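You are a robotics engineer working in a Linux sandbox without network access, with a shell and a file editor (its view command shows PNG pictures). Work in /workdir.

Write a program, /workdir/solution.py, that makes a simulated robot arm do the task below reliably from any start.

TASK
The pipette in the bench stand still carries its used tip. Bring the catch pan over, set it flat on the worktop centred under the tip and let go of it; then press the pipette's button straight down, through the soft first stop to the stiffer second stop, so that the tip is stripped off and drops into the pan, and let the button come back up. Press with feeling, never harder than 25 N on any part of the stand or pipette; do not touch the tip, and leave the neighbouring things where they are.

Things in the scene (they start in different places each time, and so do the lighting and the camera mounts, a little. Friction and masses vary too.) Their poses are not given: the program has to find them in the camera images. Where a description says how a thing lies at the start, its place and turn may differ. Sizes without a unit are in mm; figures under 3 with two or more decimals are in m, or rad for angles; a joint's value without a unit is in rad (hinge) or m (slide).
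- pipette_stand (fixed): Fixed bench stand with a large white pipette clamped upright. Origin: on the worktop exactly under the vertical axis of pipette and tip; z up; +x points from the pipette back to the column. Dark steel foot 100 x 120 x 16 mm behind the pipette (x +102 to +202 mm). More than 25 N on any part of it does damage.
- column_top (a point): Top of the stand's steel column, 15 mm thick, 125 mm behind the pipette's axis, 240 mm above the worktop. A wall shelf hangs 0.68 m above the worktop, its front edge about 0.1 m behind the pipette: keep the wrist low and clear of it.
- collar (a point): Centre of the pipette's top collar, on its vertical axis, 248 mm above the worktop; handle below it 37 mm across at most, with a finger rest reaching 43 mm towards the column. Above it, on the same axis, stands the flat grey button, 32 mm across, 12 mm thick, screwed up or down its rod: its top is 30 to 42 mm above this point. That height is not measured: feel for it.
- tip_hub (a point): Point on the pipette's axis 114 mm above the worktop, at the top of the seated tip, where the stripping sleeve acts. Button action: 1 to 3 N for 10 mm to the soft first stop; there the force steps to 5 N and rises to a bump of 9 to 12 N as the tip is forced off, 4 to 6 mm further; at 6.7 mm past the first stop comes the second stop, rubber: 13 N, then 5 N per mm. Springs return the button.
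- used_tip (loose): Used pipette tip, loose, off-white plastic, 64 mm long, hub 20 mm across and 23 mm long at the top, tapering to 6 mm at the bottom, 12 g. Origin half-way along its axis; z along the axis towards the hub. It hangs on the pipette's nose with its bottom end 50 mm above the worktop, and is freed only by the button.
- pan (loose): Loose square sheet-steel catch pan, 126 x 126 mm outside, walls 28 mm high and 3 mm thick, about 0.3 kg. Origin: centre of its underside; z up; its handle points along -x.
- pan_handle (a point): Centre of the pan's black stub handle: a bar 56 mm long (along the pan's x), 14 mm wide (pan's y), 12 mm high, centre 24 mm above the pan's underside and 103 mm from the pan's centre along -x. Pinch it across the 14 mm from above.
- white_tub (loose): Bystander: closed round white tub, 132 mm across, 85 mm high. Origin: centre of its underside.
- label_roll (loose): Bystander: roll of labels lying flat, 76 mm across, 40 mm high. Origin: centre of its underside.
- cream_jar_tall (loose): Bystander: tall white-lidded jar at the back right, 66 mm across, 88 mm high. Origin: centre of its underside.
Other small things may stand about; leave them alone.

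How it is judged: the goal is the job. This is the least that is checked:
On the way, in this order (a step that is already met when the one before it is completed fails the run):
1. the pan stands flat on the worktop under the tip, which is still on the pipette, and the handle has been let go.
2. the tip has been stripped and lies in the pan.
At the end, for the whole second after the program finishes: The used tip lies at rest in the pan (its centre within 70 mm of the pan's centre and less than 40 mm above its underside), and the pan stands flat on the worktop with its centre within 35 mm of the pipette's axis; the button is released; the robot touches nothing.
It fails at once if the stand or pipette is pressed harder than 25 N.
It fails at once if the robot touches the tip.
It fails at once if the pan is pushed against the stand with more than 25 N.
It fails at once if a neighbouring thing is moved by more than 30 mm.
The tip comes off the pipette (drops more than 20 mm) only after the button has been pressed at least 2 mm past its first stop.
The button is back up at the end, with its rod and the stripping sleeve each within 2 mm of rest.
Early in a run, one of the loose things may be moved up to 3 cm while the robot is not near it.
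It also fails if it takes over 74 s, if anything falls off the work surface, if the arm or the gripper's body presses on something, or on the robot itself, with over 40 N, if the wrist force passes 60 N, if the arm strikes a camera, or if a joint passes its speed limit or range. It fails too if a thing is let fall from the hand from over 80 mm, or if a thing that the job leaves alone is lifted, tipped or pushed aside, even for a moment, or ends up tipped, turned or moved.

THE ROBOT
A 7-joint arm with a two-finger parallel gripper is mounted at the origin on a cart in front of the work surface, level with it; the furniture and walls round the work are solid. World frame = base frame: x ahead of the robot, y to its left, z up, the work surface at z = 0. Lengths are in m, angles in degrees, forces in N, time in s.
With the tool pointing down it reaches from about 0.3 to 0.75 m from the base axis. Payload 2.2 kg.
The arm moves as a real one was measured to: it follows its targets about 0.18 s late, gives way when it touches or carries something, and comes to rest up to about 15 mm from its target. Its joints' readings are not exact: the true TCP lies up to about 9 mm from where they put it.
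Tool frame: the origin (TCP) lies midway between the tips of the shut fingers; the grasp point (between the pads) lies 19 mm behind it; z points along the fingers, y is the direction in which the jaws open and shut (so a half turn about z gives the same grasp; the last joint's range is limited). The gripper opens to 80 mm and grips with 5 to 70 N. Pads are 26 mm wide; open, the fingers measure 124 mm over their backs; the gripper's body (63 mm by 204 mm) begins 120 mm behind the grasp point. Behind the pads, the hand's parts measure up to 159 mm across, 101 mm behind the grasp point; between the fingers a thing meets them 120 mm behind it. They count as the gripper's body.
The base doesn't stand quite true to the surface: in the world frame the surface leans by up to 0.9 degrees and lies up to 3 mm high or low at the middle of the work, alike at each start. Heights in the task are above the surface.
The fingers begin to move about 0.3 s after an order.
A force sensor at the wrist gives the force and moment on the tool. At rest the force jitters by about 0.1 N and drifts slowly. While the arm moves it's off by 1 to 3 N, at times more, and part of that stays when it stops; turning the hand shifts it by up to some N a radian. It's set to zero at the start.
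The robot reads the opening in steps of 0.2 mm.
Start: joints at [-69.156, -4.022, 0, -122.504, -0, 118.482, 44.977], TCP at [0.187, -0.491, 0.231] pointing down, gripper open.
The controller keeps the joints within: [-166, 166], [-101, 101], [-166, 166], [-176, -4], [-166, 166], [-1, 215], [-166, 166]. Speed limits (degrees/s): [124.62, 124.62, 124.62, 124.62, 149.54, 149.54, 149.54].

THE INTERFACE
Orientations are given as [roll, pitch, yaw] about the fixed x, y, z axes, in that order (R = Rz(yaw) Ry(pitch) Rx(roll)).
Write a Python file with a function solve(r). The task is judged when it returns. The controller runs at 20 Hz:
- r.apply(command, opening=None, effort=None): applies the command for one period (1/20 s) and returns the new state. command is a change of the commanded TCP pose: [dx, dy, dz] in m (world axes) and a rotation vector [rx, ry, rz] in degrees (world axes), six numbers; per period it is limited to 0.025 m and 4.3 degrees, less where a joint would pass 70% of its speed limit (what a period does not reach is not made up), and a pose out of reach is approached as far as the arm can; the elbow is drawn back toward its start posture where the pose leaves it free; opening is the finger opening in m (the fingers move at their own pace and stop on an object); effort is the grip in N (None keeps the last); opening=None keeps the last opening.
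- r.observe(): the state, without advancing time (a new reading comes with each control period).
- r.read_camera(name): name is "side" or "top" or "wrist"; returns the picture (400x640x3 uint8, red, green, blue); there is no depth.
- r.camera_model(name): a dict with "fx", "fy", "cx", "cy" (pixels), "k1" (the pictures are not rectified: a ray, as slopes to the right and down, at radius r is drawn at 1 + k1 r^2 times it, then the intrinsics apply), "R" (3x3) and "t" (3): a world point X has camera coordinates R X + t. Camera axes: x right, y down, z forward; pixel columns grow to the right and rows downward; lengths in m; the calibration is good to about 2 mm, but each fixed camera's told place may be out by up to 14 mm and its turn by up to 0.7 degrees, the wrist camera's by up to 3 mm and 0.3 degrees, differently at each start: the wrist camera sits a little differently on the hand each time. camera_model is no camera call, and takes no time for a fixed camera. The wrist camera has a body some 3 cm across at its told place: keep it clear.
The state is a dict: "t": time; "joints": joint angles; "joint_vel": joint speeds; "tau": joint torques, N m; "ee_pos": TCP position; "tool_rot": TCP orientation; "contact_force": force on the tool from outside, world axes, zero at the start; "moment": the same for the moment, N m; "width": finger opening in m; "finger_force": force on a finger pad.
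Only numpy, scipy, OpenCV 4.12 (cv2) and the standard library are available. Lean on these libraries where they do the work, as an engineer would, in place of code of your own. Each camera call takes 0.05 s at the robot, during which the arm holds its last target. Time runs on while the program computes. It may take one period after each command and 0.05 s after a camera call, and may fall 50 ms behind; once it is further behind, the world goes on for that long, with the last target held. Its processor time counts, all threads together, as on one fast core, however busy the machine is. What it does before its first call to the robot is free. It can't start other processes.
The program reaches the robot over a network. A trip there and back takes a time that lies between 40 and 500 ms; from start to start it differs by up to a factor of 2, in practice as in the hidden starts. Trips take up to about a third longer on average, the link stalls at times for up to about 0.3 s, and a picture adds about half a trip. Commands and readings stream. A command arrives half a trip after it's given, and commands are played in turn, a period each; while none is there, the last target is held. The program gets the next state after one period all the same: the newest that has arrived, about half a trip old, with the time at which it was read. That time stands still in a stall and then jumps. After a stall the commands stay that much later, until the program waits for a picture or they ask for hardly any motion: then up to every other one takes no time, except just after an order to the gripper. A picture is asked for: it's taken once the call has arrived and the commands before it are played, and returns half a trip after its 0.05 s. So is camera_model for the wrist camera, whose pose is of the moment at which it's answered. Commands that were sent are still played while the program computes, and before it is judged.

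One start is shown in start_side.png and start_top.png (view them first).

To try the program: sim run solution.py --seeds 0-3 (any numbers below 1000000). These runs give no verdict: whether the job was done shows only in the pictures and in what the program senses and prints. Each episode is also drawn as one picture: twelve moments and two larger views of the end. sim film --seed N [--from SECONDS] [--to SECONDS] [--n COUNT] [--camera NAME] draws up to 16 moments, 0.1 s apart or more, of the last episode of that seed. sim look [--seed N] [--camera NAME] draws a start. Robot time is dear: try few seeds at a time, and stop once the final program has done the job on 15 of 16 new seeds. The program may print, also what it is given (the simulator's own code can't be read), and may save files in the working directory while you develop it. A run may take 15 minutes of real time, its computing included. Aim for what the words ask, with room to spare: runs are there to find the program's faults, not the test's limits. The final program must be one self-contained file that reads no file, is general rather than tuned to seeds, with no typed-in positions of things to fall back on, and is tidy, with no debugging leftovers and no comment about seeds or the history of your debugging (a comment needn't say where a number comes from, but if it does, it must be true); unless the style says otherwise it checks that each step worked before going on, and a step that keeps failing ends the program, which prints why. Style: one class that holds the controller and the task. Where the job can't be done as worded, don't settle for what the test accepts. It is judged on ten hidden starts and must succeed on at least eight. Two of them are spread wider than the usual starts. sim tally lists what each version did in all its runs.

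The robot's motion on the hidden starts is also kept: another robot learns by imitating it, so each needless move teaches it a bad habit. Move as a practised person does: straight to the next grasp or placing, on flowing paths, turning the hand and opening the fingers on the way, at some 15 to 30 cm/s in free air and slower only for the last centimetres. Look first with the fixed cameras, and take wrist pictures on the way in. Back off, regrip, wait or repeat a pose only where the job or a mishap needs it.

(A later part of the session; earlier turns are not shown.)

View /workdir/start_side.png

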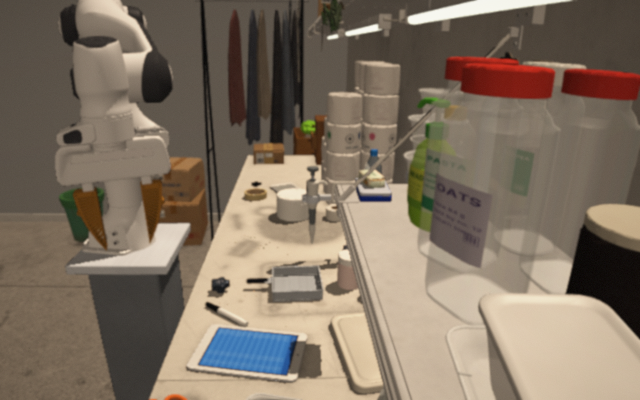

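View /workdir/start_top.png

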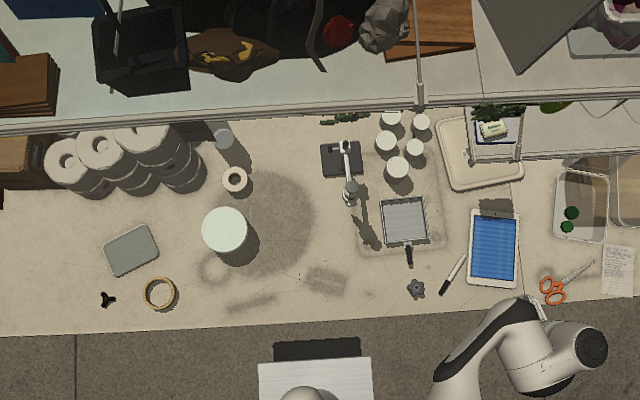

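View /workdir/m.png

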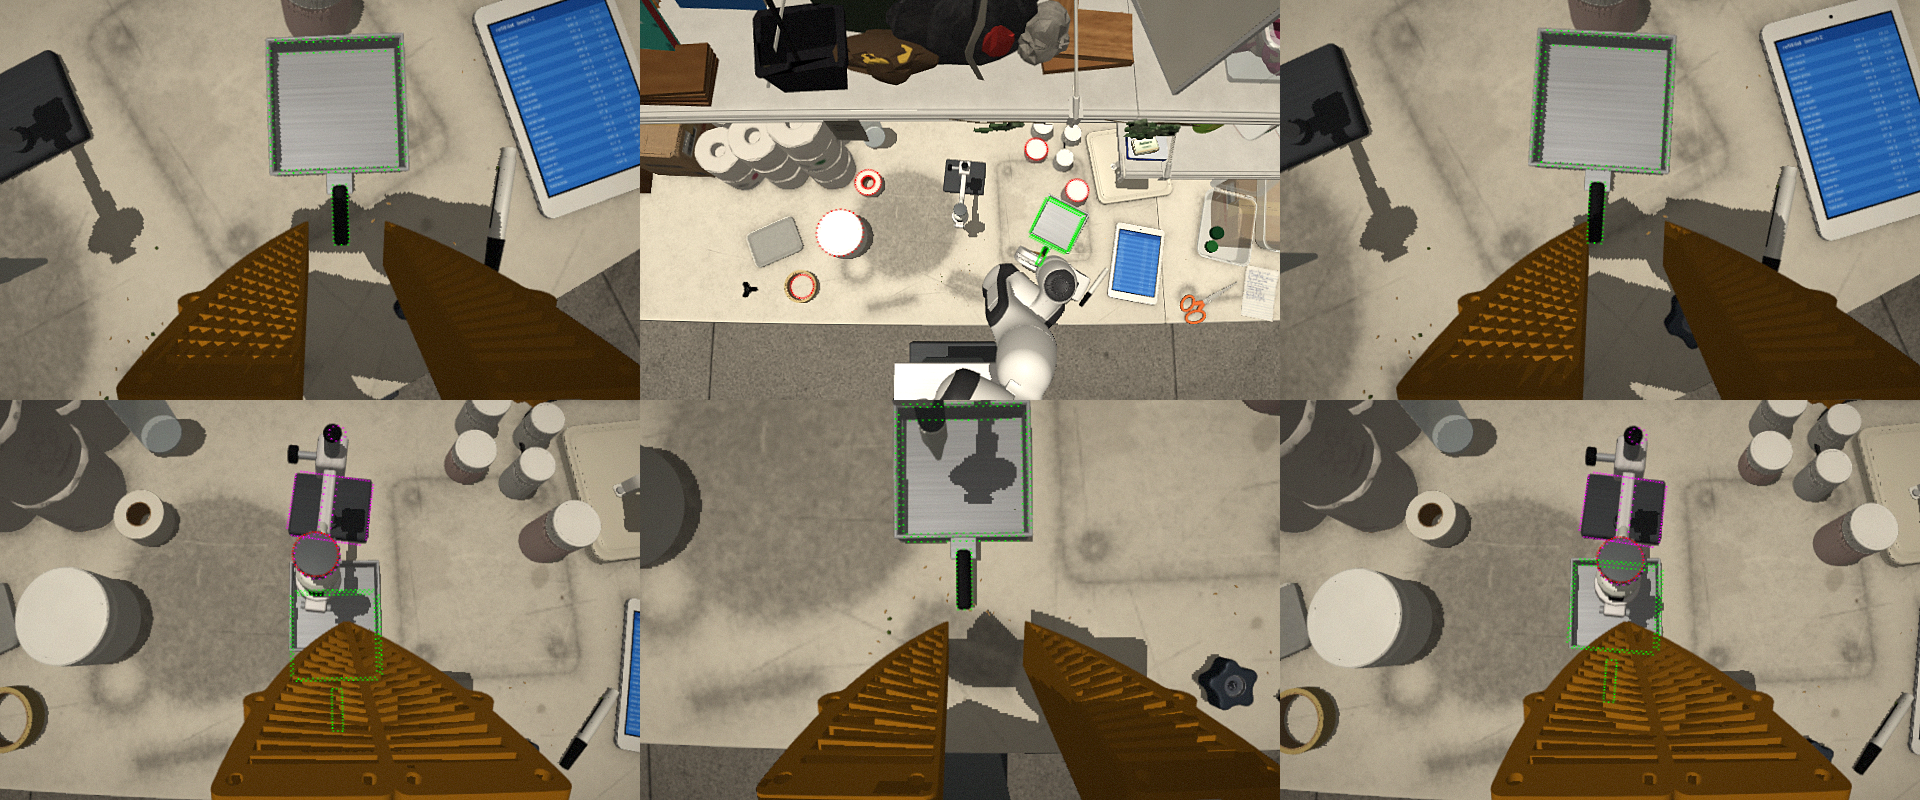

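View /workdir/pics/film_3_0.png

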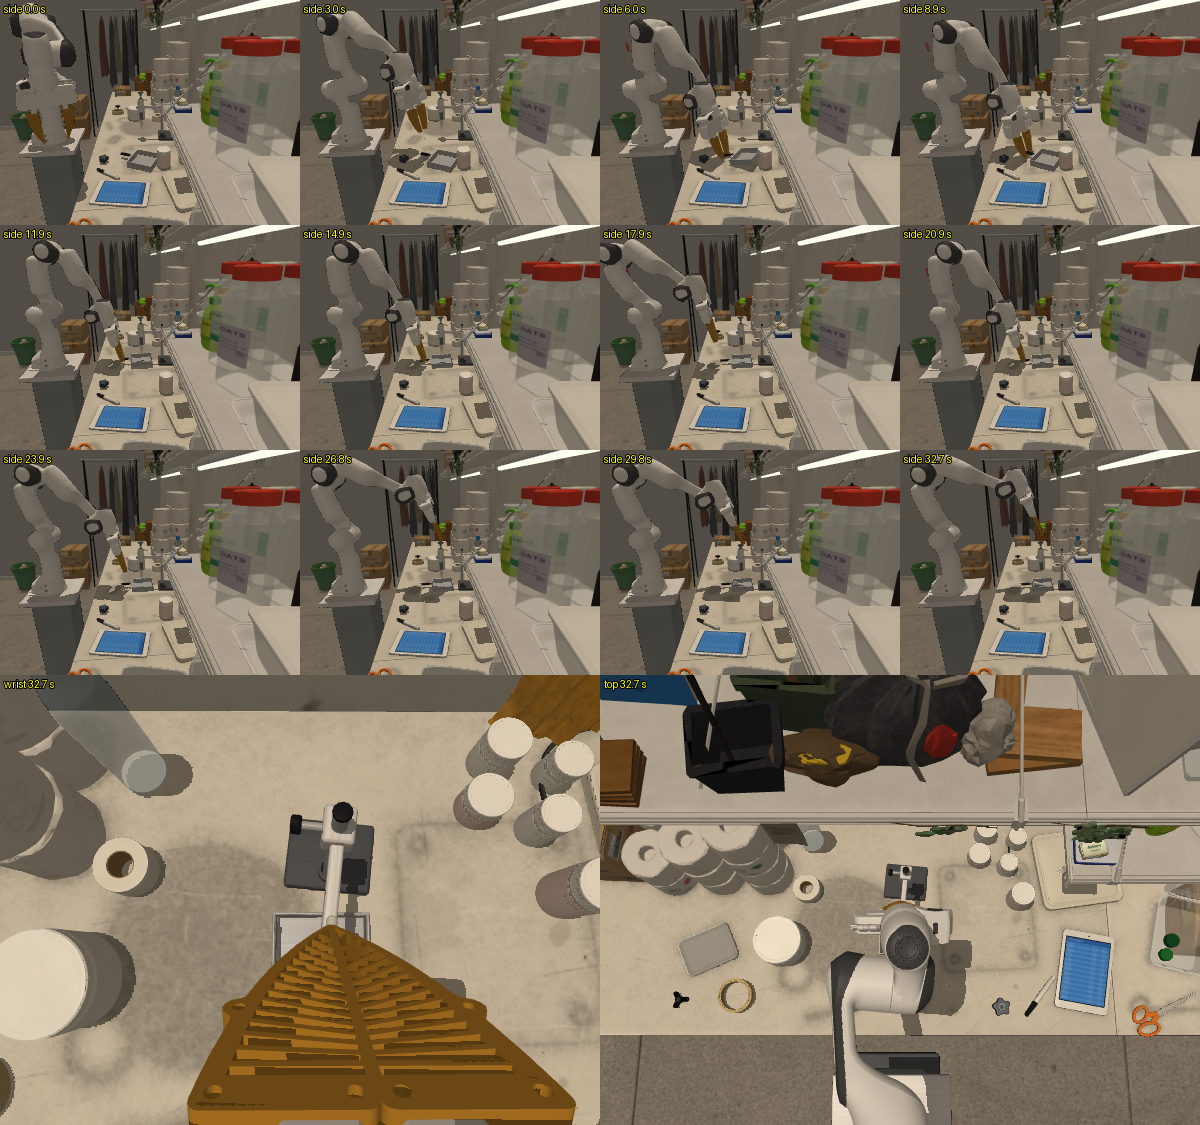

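```bash
cd /workdir; sim film --seed 0 --from 2.6 --to 4.6 --n 12 --camera wrist; cp $(ls -t pics/*|head -1) f.png
cat > ident.py <<'E'
import pickle,numpy as np,glob,sys
from scipy.spatial.transform import Rotation as Ro
from scipy.optimize import least_squares
np.set_printoptions(precision=2,suppress=True,linewidth=200)
DH=[(0,.333,0),(0,0,-1),(0,.316,1),(.0825,0,1),(-.0825,.384,-1),(0,0,1),(.088,0,1)]
def jac(q,tcp):
    p=np.zeros(3);R=np.eye(3);C=[]
    for (a,d,al),th in zip(DH,np.radians(q)):
        p=p+R[:,0]*a;R=R@Ro.from_euler('XZ',[al*np.pi/2,th]).as_matrix();p=p+R[:,2]*d
        C.append(np.r_[np.cross(R[:,2],tcp-p),R[:,2]])
    return np.array(C).T,R.T@(tcp-p)
runs=[]
log,_=pickle.load(open('ex.pkl','rb'))
runs.append([(s,p,Ro.from_euler('xyz',e,degrees=True)) for p,e,s in log])
f=sorted(glob.glob('logs/*'))[0];L=pickle.load(open(f,'rb'));b0=np.zeros(6);r=[]
for s,g,b,h in L['steps']:
    c=g+b0;b0=b;r.append((s,c[:3],Ro.from_euler('xyz',[np.pi+c[5],-c[4],c[3]])))
runs.append(r)
D=[]
for r in runs:
    J=np.array([jac(s['joints'],s['ee_pos'])[0] for s,_,_ in r]);print(jac(r[50][0]['joints'],r[50][0]['ee_pos'])[1]*1e3)
    E=np.array([np.r_[p-s['ee_pos'],(R*Ro.from_euler('xyz',s['tool_rot'],degrees=True).inv()).as_rotvec()] for s,p,R in r])
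    V=np.vstack([np.zeros(6)]+[np.r_[b[1]-a[1],(b[2]*a[2].inv()).as_rotvec()] for a,b in zip(r,r[1:])])
    q=np.radians([s['joints'] for s,_,_ in r]);F=np.array([s['contact_force']-[-1.5,-.5,-.5] for s,_,_ in r]);F[np.abs(F[:,2])<1.5]=0
    D.append((J,E,V,q,F))
W=np.array([1,1,1,.25,.25,.25])
def model(x,d):
    J,E,V,q,F=d;c,k,w=x[:7],x[7:14],x[14:]
    dq=np.einsum('nij,nj->ni',np.linalg.pinv(J),V)
    s=np.zeros(7);S=[]
    for i in range(len(q)):
        s=np.clip(s+dq[max(i-3,0)]/np.maximum(abs(c),1e-4),-1,1);S.append(s)
    lag=sum(w[j]*np.vstack([np.zeros((j,6)),V[:len(V)-j]]) for j in range(len(w)))
    tau=np.einsum('nij,ni->nj',J[:,:3],F)
    return lag,np.einsum('nij,nj->ni',J,np.array(S)*c),-np.einsum('nij,nj->ni',J,tau*k)
res=lambda x:np.concatenate([((d[1]-sum(model(x,d)))*W).ravel() for d in D])*1e3
x0=np.r_[np.full(7,.005),np.full(7,.002),[1,1,1,.6,.4,.1,0,0,0]]
o=least_squares(res,x0,loss='soft_l1',x_scale=np.r_[np.full(14,.001),np.full(9,.1)],max_nfev=25);x=o.x
print('c mrad',x[:7]*1e3,'K',1/x[7:14],'lag',x[14:],x[14:].sum());print('rms',res(x).reshape(-1,6).std(0))
d=D[1];l,fr,ld=model(x,d);print('raw',((d[1]-l)*W).std(0)*1e3)
for i in list(range(30,260,8))+list(range(470,560,8)):print(i,((d[1]-l)[i]*1e3)[:3],(fr[i]*1e3)[:3],(ld[i]*1e3)[:3],((d[1]-l-fr-ld)[i]*1e3))
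E
OPENBLAS_NUM_THREADS=1 python3 ident.py
```

View /workdir/f.png

```text
picture: /workdir/pics/part_0_0.png
[ -0.   -0.  312.3]
[ -0.   -0.  312.3]
c mrad [ 0.1   6.42  0.37  3.54 18.17 11.67 24.46] K [ -65.63  299.54   73.77  209.79    8.01 -130.42   21.29] lag [ 0.36  1.65  1.11  0.24  1.12  0.36  0.44 -0.76  0.41] 4.926415863817384
rms [4.67 3.2  4.58 1.45 1.81 2.01]
raw [5.62 2.16 9.87 1.38 3.82 3.26]
30 [-9.32 -1.93  2.18] [ 3.36 -0.2   2.75] [-0. -0. -0.] [-12.68  -1.74  -0.57   5.17  -0.88  -7.41]
38 [-0.94 -2.91 -3.75] [ 1.92  0.78 -2.45] [-0. -0. -0.] [-2.86 -3.69 -1.3   2.1  -7.51  4.55]
46 [ 3.76 -1.07 -4.02] [ 4.16 -1.    0.42] [-0. -0. -0.] [-0.4  -0.08 -4.44  5.67 -3.55  7.69]
54 [ 2.02 -0.74 -2.61] [ 0.01  0.01 -2.99] [-0. -0. -0.] [ 2.01 -0.75  0.38  6.07 -5.94  0.86]
62 [ 3.58 -4.02  2.59] [-0.35  0.59 -2.71] [-0. -0. -0.] [  3.93  -4.6    5.3    2.86 -13.14 -11.7 ]
70 [ 1.62 -4.57 -9.61] [ 2.39 -0.86 -0.65] [-4.74  1.78 -5.38] [ 3.97 -5.49 -3.58 -1.14 -2.24 14.17]
78 [  0.59  -5.59 -10.41] [ 2.37 -0.78 -0.67] [-4.85  2.67 -6.29] [ 3.07 -7.48 -3.45 -0.95 -1.    5.86]
86 [  1.32  -4.3  -10.41] [ 2.36 -0.79 -0.67] [-3.87  2.39 -4.86] [ 2.82 -5.91 -4.89  1.8   1.1   5.79]
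94 [ 2.75 -2.3  -8.59] [ 2.28 -0.66 -0.03] [-4.04  2.28 -4.88] [ 4.51 -3.92 -3.67  0.63  0.58 14.48]
102 [-3.59 -0.    3.85] [-2.78  2.2   0.06] [ 1.74 -1.03  2.4 ] [-2.55 -1.18  1.39 -5.42  0.16 19.28]
110 [-4.3   0.06 -2.96] [-3.37  0.67  0.43] [-0. -0. -0.] [-0.93 -0.61 -3.39  0.74  2.36  7.19]
118 [-2.31 -0.23 -1.86] [-3.63  0.98 -1.17] [-0. -0. -0.] [ 1.32 -1.21 -0.7  -0.12 -1.19 -0.65]
126 [ 1.25 -0.92 -3.49] [-0.39 -0.6  -3.14] [-1.08  1.29 -2.23] [ 2.72 -1.61  1.88  3.54 -6.95 -4.33]
134 [ 3.62 -3.85  3.58] [-0.4   0.75 -2.9 ] [-0. -0. -0.] [ 4.02 -4.59  6.48 -8.1  -7.15 -1.41]
142 [ 5.19 -4.56 -0.79] [ 1.83 -0.19 -1.24] [-0. -0. -0.] [ 3.37 -4.38  0.45 -6.36 -1.93 -0.43]
150 [ 5.89 -5.06 -0.92] [ 2.4  -0.53 -0.79] [-0. -0. -0.] [ 3.49 -4.53 -0.13 -5.28 -1.49 -1.06]
158 [ 5.85 -5.38 -0.29] [ 2.8  -0.53  0.89] [-0. -0. -0.] [ 3.05 -4.85 -1.18 -4.73 -1.48 -1.66]
166 [ 3.37 -2.76  9.14] [-1.04  1.46  1.18] [ 1.39 -1.    1.9 ] [ 3.02 -3.22  6.06 -6.84 -5.51  1.78]
174 [-7.41  5.57 11.27] [ 2.79 -1.48  3.73] [-0. -0. -0.] [-10.2    7.05   7.54  -1.12  -7.37  -8.02]
182 [-3.42 -2.23 11.52] [ 2.14 -2.62  3.34] [ 1.79 -0.65  1.79] [ -7.35   1.04   6.38 -11.46 -11.68  14.48]
190 [-1.44 -2.8  10.01] [ 2.03 -2.87  3.19] [ 2.73 -0.3   2.27] [ -6.21   0.36   4.56  -8.47 -10.73  11.6 ]
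198 [-1.15 -3.42 10.44] [ 2.16 -2.88  3.12] [3.32 0.04 2.78] [ -6.62  -0.59   4.54  -9.03 -10.18   9.07]
206 [ 0.12 -2.87  7.85] [ 0.6  -1.94 -1.03] [2.35 0.03 1.91] [ -2.83  -0.96   6.96  -8.04 -16.32   3.41]
214 [ 2.51 -4.46  0.85] [ 2.52 -2.32  0.12] [2.86 0.31 2.29] [-2.88 -2.46 -1.56 -8.77 -5.78  5.37]
222 [ 5.65 -3.9   2.06] [ 2.35 -2.51  0.06] [2.62 0.38 2.01] [ 0.67 -1.78 -0.02 -5.82 -7.2   3.4 ]
230 [ 9.09 -3.26  1.88] [ 2.2  -2.64  0.02] [-0. -0. -0.] [  6.89  -0.62   1.86  -3.21 -11.45   7.11]
238 [ 9.08 -1.   -1.59] [ 2.07 -2.83 -0.  ] [-0. -0. -0.] [ 7.02  1.83 -1.58  0.61 -5.3   8.14]
246 [ 6.43 -2.57 -4.46] [ 1.98 -2.86 -0.02] [-0.86  0.26 -1.22] [ 5.31  0.03 -3.21  6.23  1.48  1.49]
254 [ 6.82 -3.34 -3.31] [ 1.97 -2.84 -0.03] [-0. -0. -0.] [ 4.85 -0.49 -3.28  3.37  1.65  6.91]
470 [ 9.33 -0.16  1.94] [ 3.92 -1.99  0.88] [-0. -0. -0.] [ 5.41  1.84  1.06 -5.08  9.65  8.15]
478 [ 6.59 -0.04  5.36] [ 1.95 -1.14 -2.5 ] [-0. -0. -0.] [ 4.64  1.1   7.86 -8.51 -8.28  7.31]
486 [ 6.22 -0.41  0.3 ] [ 1.42 -0.93 -3.31] [-0. -0. -0.] [ 4.8   0.52  3.61 -8.95 -7.13  7.83]
494 [ 5.18 -0.39 -6.56] [ 1.41 -0.72 -3.31] [-0.94  0.38 -2.89] [  4.71  -0.05  -0.36 -12.16 -12.61   9.1 ]
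502 [  1.51  -0.73 -10.8 ] [ 1.37 -0.55 -3.31] [-1.82  0.29 -5.71] [  1.96  -0.47  -1.79 -11.97 -13.62   7.99]
510 [ -0.2   -0.85 -16.36] [ 1.33 -0.39 -3.28] [ -3.71   0.27 -11.24] [  2.18  -0.74  -1.84 -10.65 -16.05   6.12]
518 [ -2.7   -0.87 -23.13] [ 1.3  -0.26 -3.22] [ -5.74   0.3  -17.22] [  1.74  -0.92  -2.69 -11.06 -16.79   5.41]
526 [ -7.48  -0.98 -26.84] [ 1.24 -0.12 -3.22] [ -7.31  -0.24 -22.11] [-1.42 -0.62 -1.51 -4.69 -2.29  1.26]
534 [ -9.55  -0.87 -32.57] [ 1.23  0.07 -3.2 ] [ -9.69  -0.09 -28.99] [-1.09 -0.85 -0.38 -3.11 -5.43 -1.39]
542 [-11.2   -0.68 -35.31] [ 1.34  0.19 -2.01] [-11.29   0.   -33.66] [-1.24 -0.88  0.37 -4.87 -6.6  -0.12]
550 [-12.41  -0.61 -32.94] [-0.5   0.5   2.23] [-11.33  -0.02 -33.75] [-0.58 -1.09 -1.42 -4.37 -9.99 -1.51]
558 [-9.25 -0.87 -8.44] [-1.23  0.01  3.17] [ -6.61  -0.1  -20.03] [-1.41 -0.78  8.41 -5.13 11.32  5.17]
```

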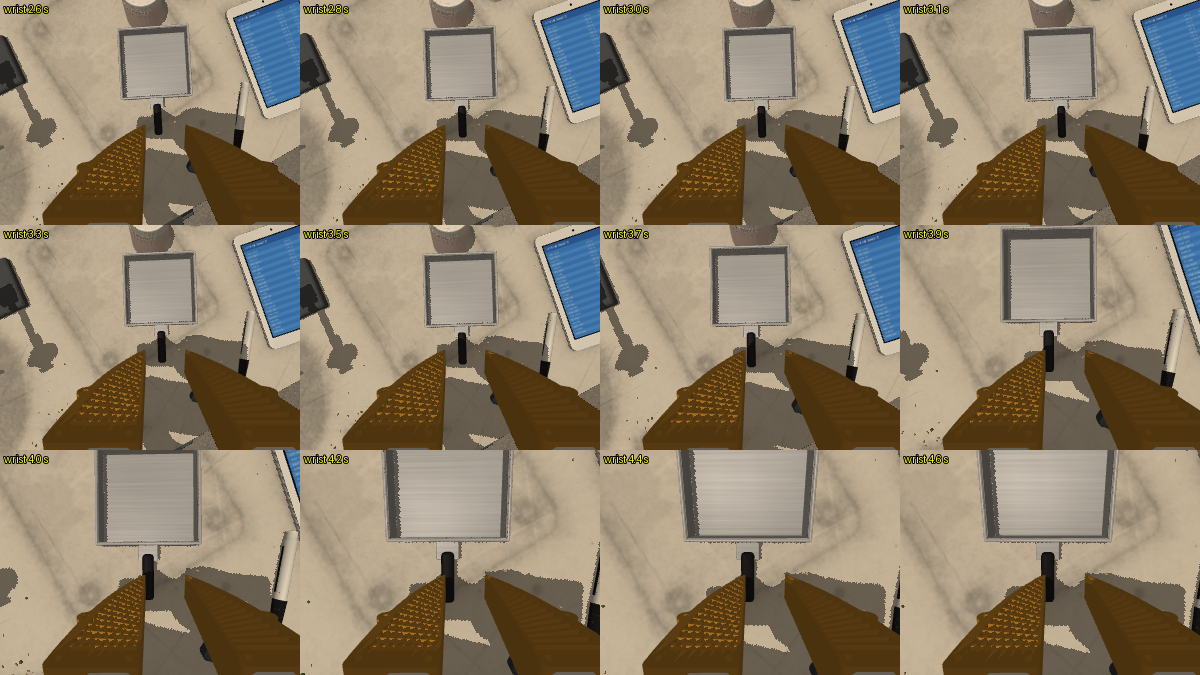

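```bash
cd /workdir; python3 - <<'E'
s=open('ident.py').read()
s=s[:s.index('D=[]')]+'''
W=np.array([1,1,1,.25,.25,.25])
for d in (1,2,3):
  A=[];B=[];ID=[]
  for ri,r in enumerate(runs):
    for i in range(5,len(r)-2):
        s=r[i][0];_,p,R=r[i-d]
        if abs(r[i+1][0]['t']-r[i-5][0]['t']-.3)>.02: continue
        J=jac(s['joints'],s['ee_pos'])[0];qd=np.radians(r[i+1][0]['joints']-r[i-1][0]['joints'])/.1;qdd=np.radians(r[i+1][0]['joints']+r[i-1][0]['joints']-2*s['joints'])/.0025
        F=s['contact_force']-[-1.5,-.5,-.5]
        if ri==1 and 165<i<232:F=np.array([0,0,-2.5])
        elif abs(F[2])<1.8:F*=0
        e=np.r_[p-s['ee_pos'],(R*Ro.from_euler('xyz',s['tool_rot'],degrees=True).inv()).as_rotvec()]
        A.append(np.hstack([J*qd,J*np.tanh(qd/.01),-J*(J[:3].T@F),J*qdd,J])*W[:,None]);B.append(e*W);ID.append((ri,i))
  A=np.array(A);B=np.array(B);x=np.linalg.lstsq(A.reshape(-1,35),B.ravel(),rcond=None)[0]
  print(d,'rms',(B-A@x).std(0)*1e3);print(x.reshape(5,7)*1e3)
  if d==1:
    for k in range(0,len(B),16):print(ID[k],(B[k]-A[k,:,:7]@x[:7])[:3]*1e3,(B[k]-A[k]@x)*1e3)
'''
open('ident2.py','w').write(s)
E
OPENBLAS_NUM_THREADS=1 python3 ident2.py
```

```text
1 rms [4.88 2.94 4.53 2.03 2.31 1.99]
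[[138.66 183.21 153.7  202.73 165.76 204.43 182.69]
 [  7.92   9.5    5.81   6.65  13.03   8.94  20.85]
 [ 24.71   5.39 -16.64   3.    10.85  -5.67  -0.  ]
 [  9.23  13.89   8.08  14.17   6.99   9.68   8.08]
 [ -5.42  -6.49   2.01  -2.6    6.41  -0.23 -10.85]]
(0, 5) [ 5.17  6.88 -3.6 ] [-2.02  0.05 -2.17 -3.13 -0.78 -0.4 ]
(0, 21) [0.14 7.24 4.57] [-8.61  3.67  0.6   0.69 -1.22 -0.48]
(0, 37) [ 0.07  0.12 -3.56] [ 0.14 -3.12  0.61  2.   -3.49 -2.67]
(0, 59) [ 0.43 -0.36 -9.95] [ 3.08 -2.52 -1.61 -1.45 -1.91  4.08]
(0, 75) [ 0.57 -2.94  3.4 ] [ 0.38 -1.43 -0.01 -0.94  0.2  -1.88]
(0, 97) [-5.62  9.07 10.61] [-3.38  3.1   4.45 -0.2  -3.53  0.08]
(0, 113) [-1.95  3.06  5.46] [-0.08  2.63  3.81  1.05 -5.68  2.13]
(0, 129) [-5.5   5.32  2.97] [-5.59  5.4   1.45  3.92 -1.46  2.71]
(0, 151) [-0.31  4.38 -2.31] [ 1.63  2.46  0.99  0.17 -1.43  2.24]
(0, 167) [-1.24  3.23 -2.36] [-1.25  5.35 -3.68  1.34 -1.21 -3.25]
(0, 190) [-2.47 -9.66 17.52] [-6.39 -2.42 11.18 -3.46 -0.39  0.07]
(0, 206) [-4.53  0.94 -1.13] [-2.54  1.04 -2.07  0.91  2.49 -0.67]
(0, 228) [10.6  -0.29  0.54] [ 5.95  0.77 -2.08  1.08  3.68  0.05]
(0, 244) [ 0.74 -0.93  0.14] [ 3.26  0.85  0.37 -0.31  1.44 -0.25]
(0, 266) [ 1.47 -3.86 -3.99] [ 0.34 -1.5  -7.07  2.31 -0.63  0.03]
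(0, 282) [6.71 3.97 3.47] [ 9.96 -2.22  9.13  3.27 -6.24 -0.92]
(0, 298) [ 3.19 -1.96  3.38] [ 4.48 -0.7   0.51  1.6   0.92  1.29]
(0, 323) [ 6.31 -4.46 -0.93] [ 4.85 -5.83  2.97  2.76 -1.11 -0.13]
(0, 339) [ 6.31 -4.73  7.61] [ 3.06 -4.65  1.24  4.67 -0.41 -1.13]
(0, 361) [-0.28 -1.72 -1.28] [-3.2   4.41 -3.41  3.28  4.84 -2.35]
(0, 377) [-2.14 12.9   9.53] [-7.63  7.16  4.59  3.16 -0.87  0.02]
(0, 393) [-2.68  5.34  7.13] [-4.    3.92  3.19  0.99 -1.84 -0.38]
(0, 409) [-3.96 -2.77  2.69] [-2.62 -0.99  1.64 -2.61 -1.61 -0.45]
(0, 425) [-3.19 -0.17 -0.53] [-1.52  0.81 -0.96 -1.78  0.06 -1.41]
(0, 441) [-1.65 -0.3  -3.72] [-1.3   0.71 -2.47 -1.35  0.21 -2.15]
(0, 457) [-1.14 -0.21 -3.48] [-0.78  0.96 -2.4  -0.4  -0.27 -2.06]
(0, 473) [-0.16 -0.23 -3.3 ] [ 0.22  0.51 -2.2   0.77 -0.94 -2.54]
(0, 489) [ 1.43  0.07 -3.28] [ 2.17  1.79 -2.27 -0.63 -0.81  5.74]
(0, 505) [  0.22  -0.36 -14.45] [ 6.01 -2.54 -7.81 -0.44 -1.97 -0.71]
(0, 529) [  0.24  -0.57 -20.41] [  8.64  -2.73 -10.72  -1.68  -3.38   2.47]
(0, 551) [ 1.17 -2.95 11.35] [ 0.03  1.47  3.15  0.62  1.34 -1.9 ]
(0, 570) [-1.44  0.54  2.88] [ 0.42  1.66  5.51 -0.09  0.43  0.12]
(1, 18) [-1.26  6.55  4.28] [-9.4   3.25 -0.28  0.49 -1.5  -0.76]
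(1, 34) [-0.54 -0.47 -4.71] [-1.54 -3.7   0.03  1.18 -1.99 -0.29]
(1, 56) [0.9  0.52 1.34] [ 1.16  0.24  2.89  1.18 -0.74 -1.82]
(1, 78) [  1.56  -3.83 -10.45] [ 8.35 -2.47 -4.82 -1.2  -0.51  4.86]
(1, 94) [ 2.76 -2.   -3.43] [ 6.19 -2.24 -0.49 -0.4   1.14  4.44]
(1, 110) [ -0.25  -2.6  -12.61] [ 1.32 -2.22 -5.21  0.18  0.18 -5.9 ]
(1, 132) [ 1.31 -3.57  7.83] [ 0.12 -1.3   1.18 -0.26  1.72 -0.58]
(1, 148) [ 5.91 -4.96 -0.94] [ 6.12 -3.4  -3.42 -1.42 -0.99 -2.8 ]
(1, 166) [-5.16  7.51  9.51] [-9.76  7.67  1.88  0.04  1.21 -1.29]
(1, 182) [ 6.35  3.47 12.19] [-3.49  3.89  3.08 -2.33 -2.41  4.23]
(1, 198) [ 0.7  -4.43 10.73] [-3.43 -1.22  2.88 -1.14 -2.26 -0.43]
(1, 214) [ 3.77 -3.72  1.93] [ 2.13 -0.28 -0.21 -1.44 -2.28  0.71]
(1, 230) [ 9.78 -1.77  0.38] [ 7.01 -0.55 -2.97  0.53 -0.79 -0.9 ]
(1, 246) [ 4.91 -3.08 -5.17] [ 5.03  1.37 -4.29  1.43  0.76  1.36]
(1, 262) [ 0.48  1.42 32.27] [-9.83  0.17 15.74 -1.1   2.43 -0.96]
(1, 278) [-0.09 -7.71  8.29] [-5.02 -0.95  2.22 -2.19  1.38 -0.39]
(1, 302) [ -9.25  -2.   -18.05] [-1.78  0.6  -0.29 -0.4  -6.18 -0.56]
(1, 324) [  1.01   1.4  -10.74] [ 3.17 -1.07 -3.79  0.08 -0.53  2.79]
(1, 340) [6.5 0.4 3.3] [-1.23  2.48 -6.2  -0.24  4.76  1.94]
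(1, 362) [ 6.73 -3.44  3.24] [ 6.62 -1.69  1.36 -1.18 -1.22  1.4 ]
(1, 378) [1.11 1.74 9.22] [-0.62  0.8   5.51  0.5  -1.49 -0.75]
(1, 394) [-0.17 -0.49 -0.62] [ 0.98 -0.59  1.03 -1.98 -2.64  3.99]
(1, 410) [-2.53 -3.68 -5.96] [-0.77  1.02 -4.73 -0.39  1.32  1.42]
(1, 426) [-5.24 -5.52 28.31] [-13.1   -2.49   6.17  -4.16   1.03   0.85]
(1, 442) [-1.25 -5.67 -2.39] [-5.81 -0.12 -8.42 -2.79  3.91 -0.65]
(1, 464) [13.97  0.75 -2.79] [ 6.33  0.94 -4.73 -0.8   4.23 -0.49]
(1, 480) [ 6.9  -0.32 -0.23] [ 5.71 -1.84  1.1  -2.25 -0.71 -1.75]
(1, 504) [ -0.07  -0.7  -13.76] [ 1.34 -0.5  -5.07 -1.58 -2.13 -3.38]
(1, 520) [ -5.32  -0.56 -22.51] [-6.2  -0.64 -8.75 -1.25  3.5  -3.19]
(1, 536) [-10.85  -0.61 -34.99] [-2.81  0.17 -2.56 -1.81 -1.47 -2.67]
(1, 552) [-11.1   -0.7  -16.71] [-3.33  1.48  8.79 -0.5   1.22 -1.63]
2 rms [4.59 2.76 4.04 1.93 2.21 1.93]
[[ 94.74 140.58 106.84 158.91 119.73 157.77 135.37]
 [  7.55   8.71   5.61   6.12  13.15   9.15  20.82]
 [ 24.37   5.42 -16.29   3.22  12.63  -6.69  -0.  ]
 [  4.21   8.57   3.74   8.35   2.1    4.76   1.79]
 [ -5.    -5.63   1.54  -1.46   6.    -1.17 -10.47]]
3 rms [4.41 2.69 3.89 1.88 2.17 1.92]
[[ 48.82  95.77  59.03 112.28  72.88 108.9   86.92]
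 [  7.25   7.92   5.42   5.72  13.18   9.37  20.78]
 [ 24.16   5.43 -16.07   3.39  14.11  -7.57  -0.  ]
 [  0.66   4.19   0.72   3.61  -1.43   0.74  -2.94]
 [ -4.51  -4.97   1.02  -0.6    5.56  -1.89 -10.06]]
```

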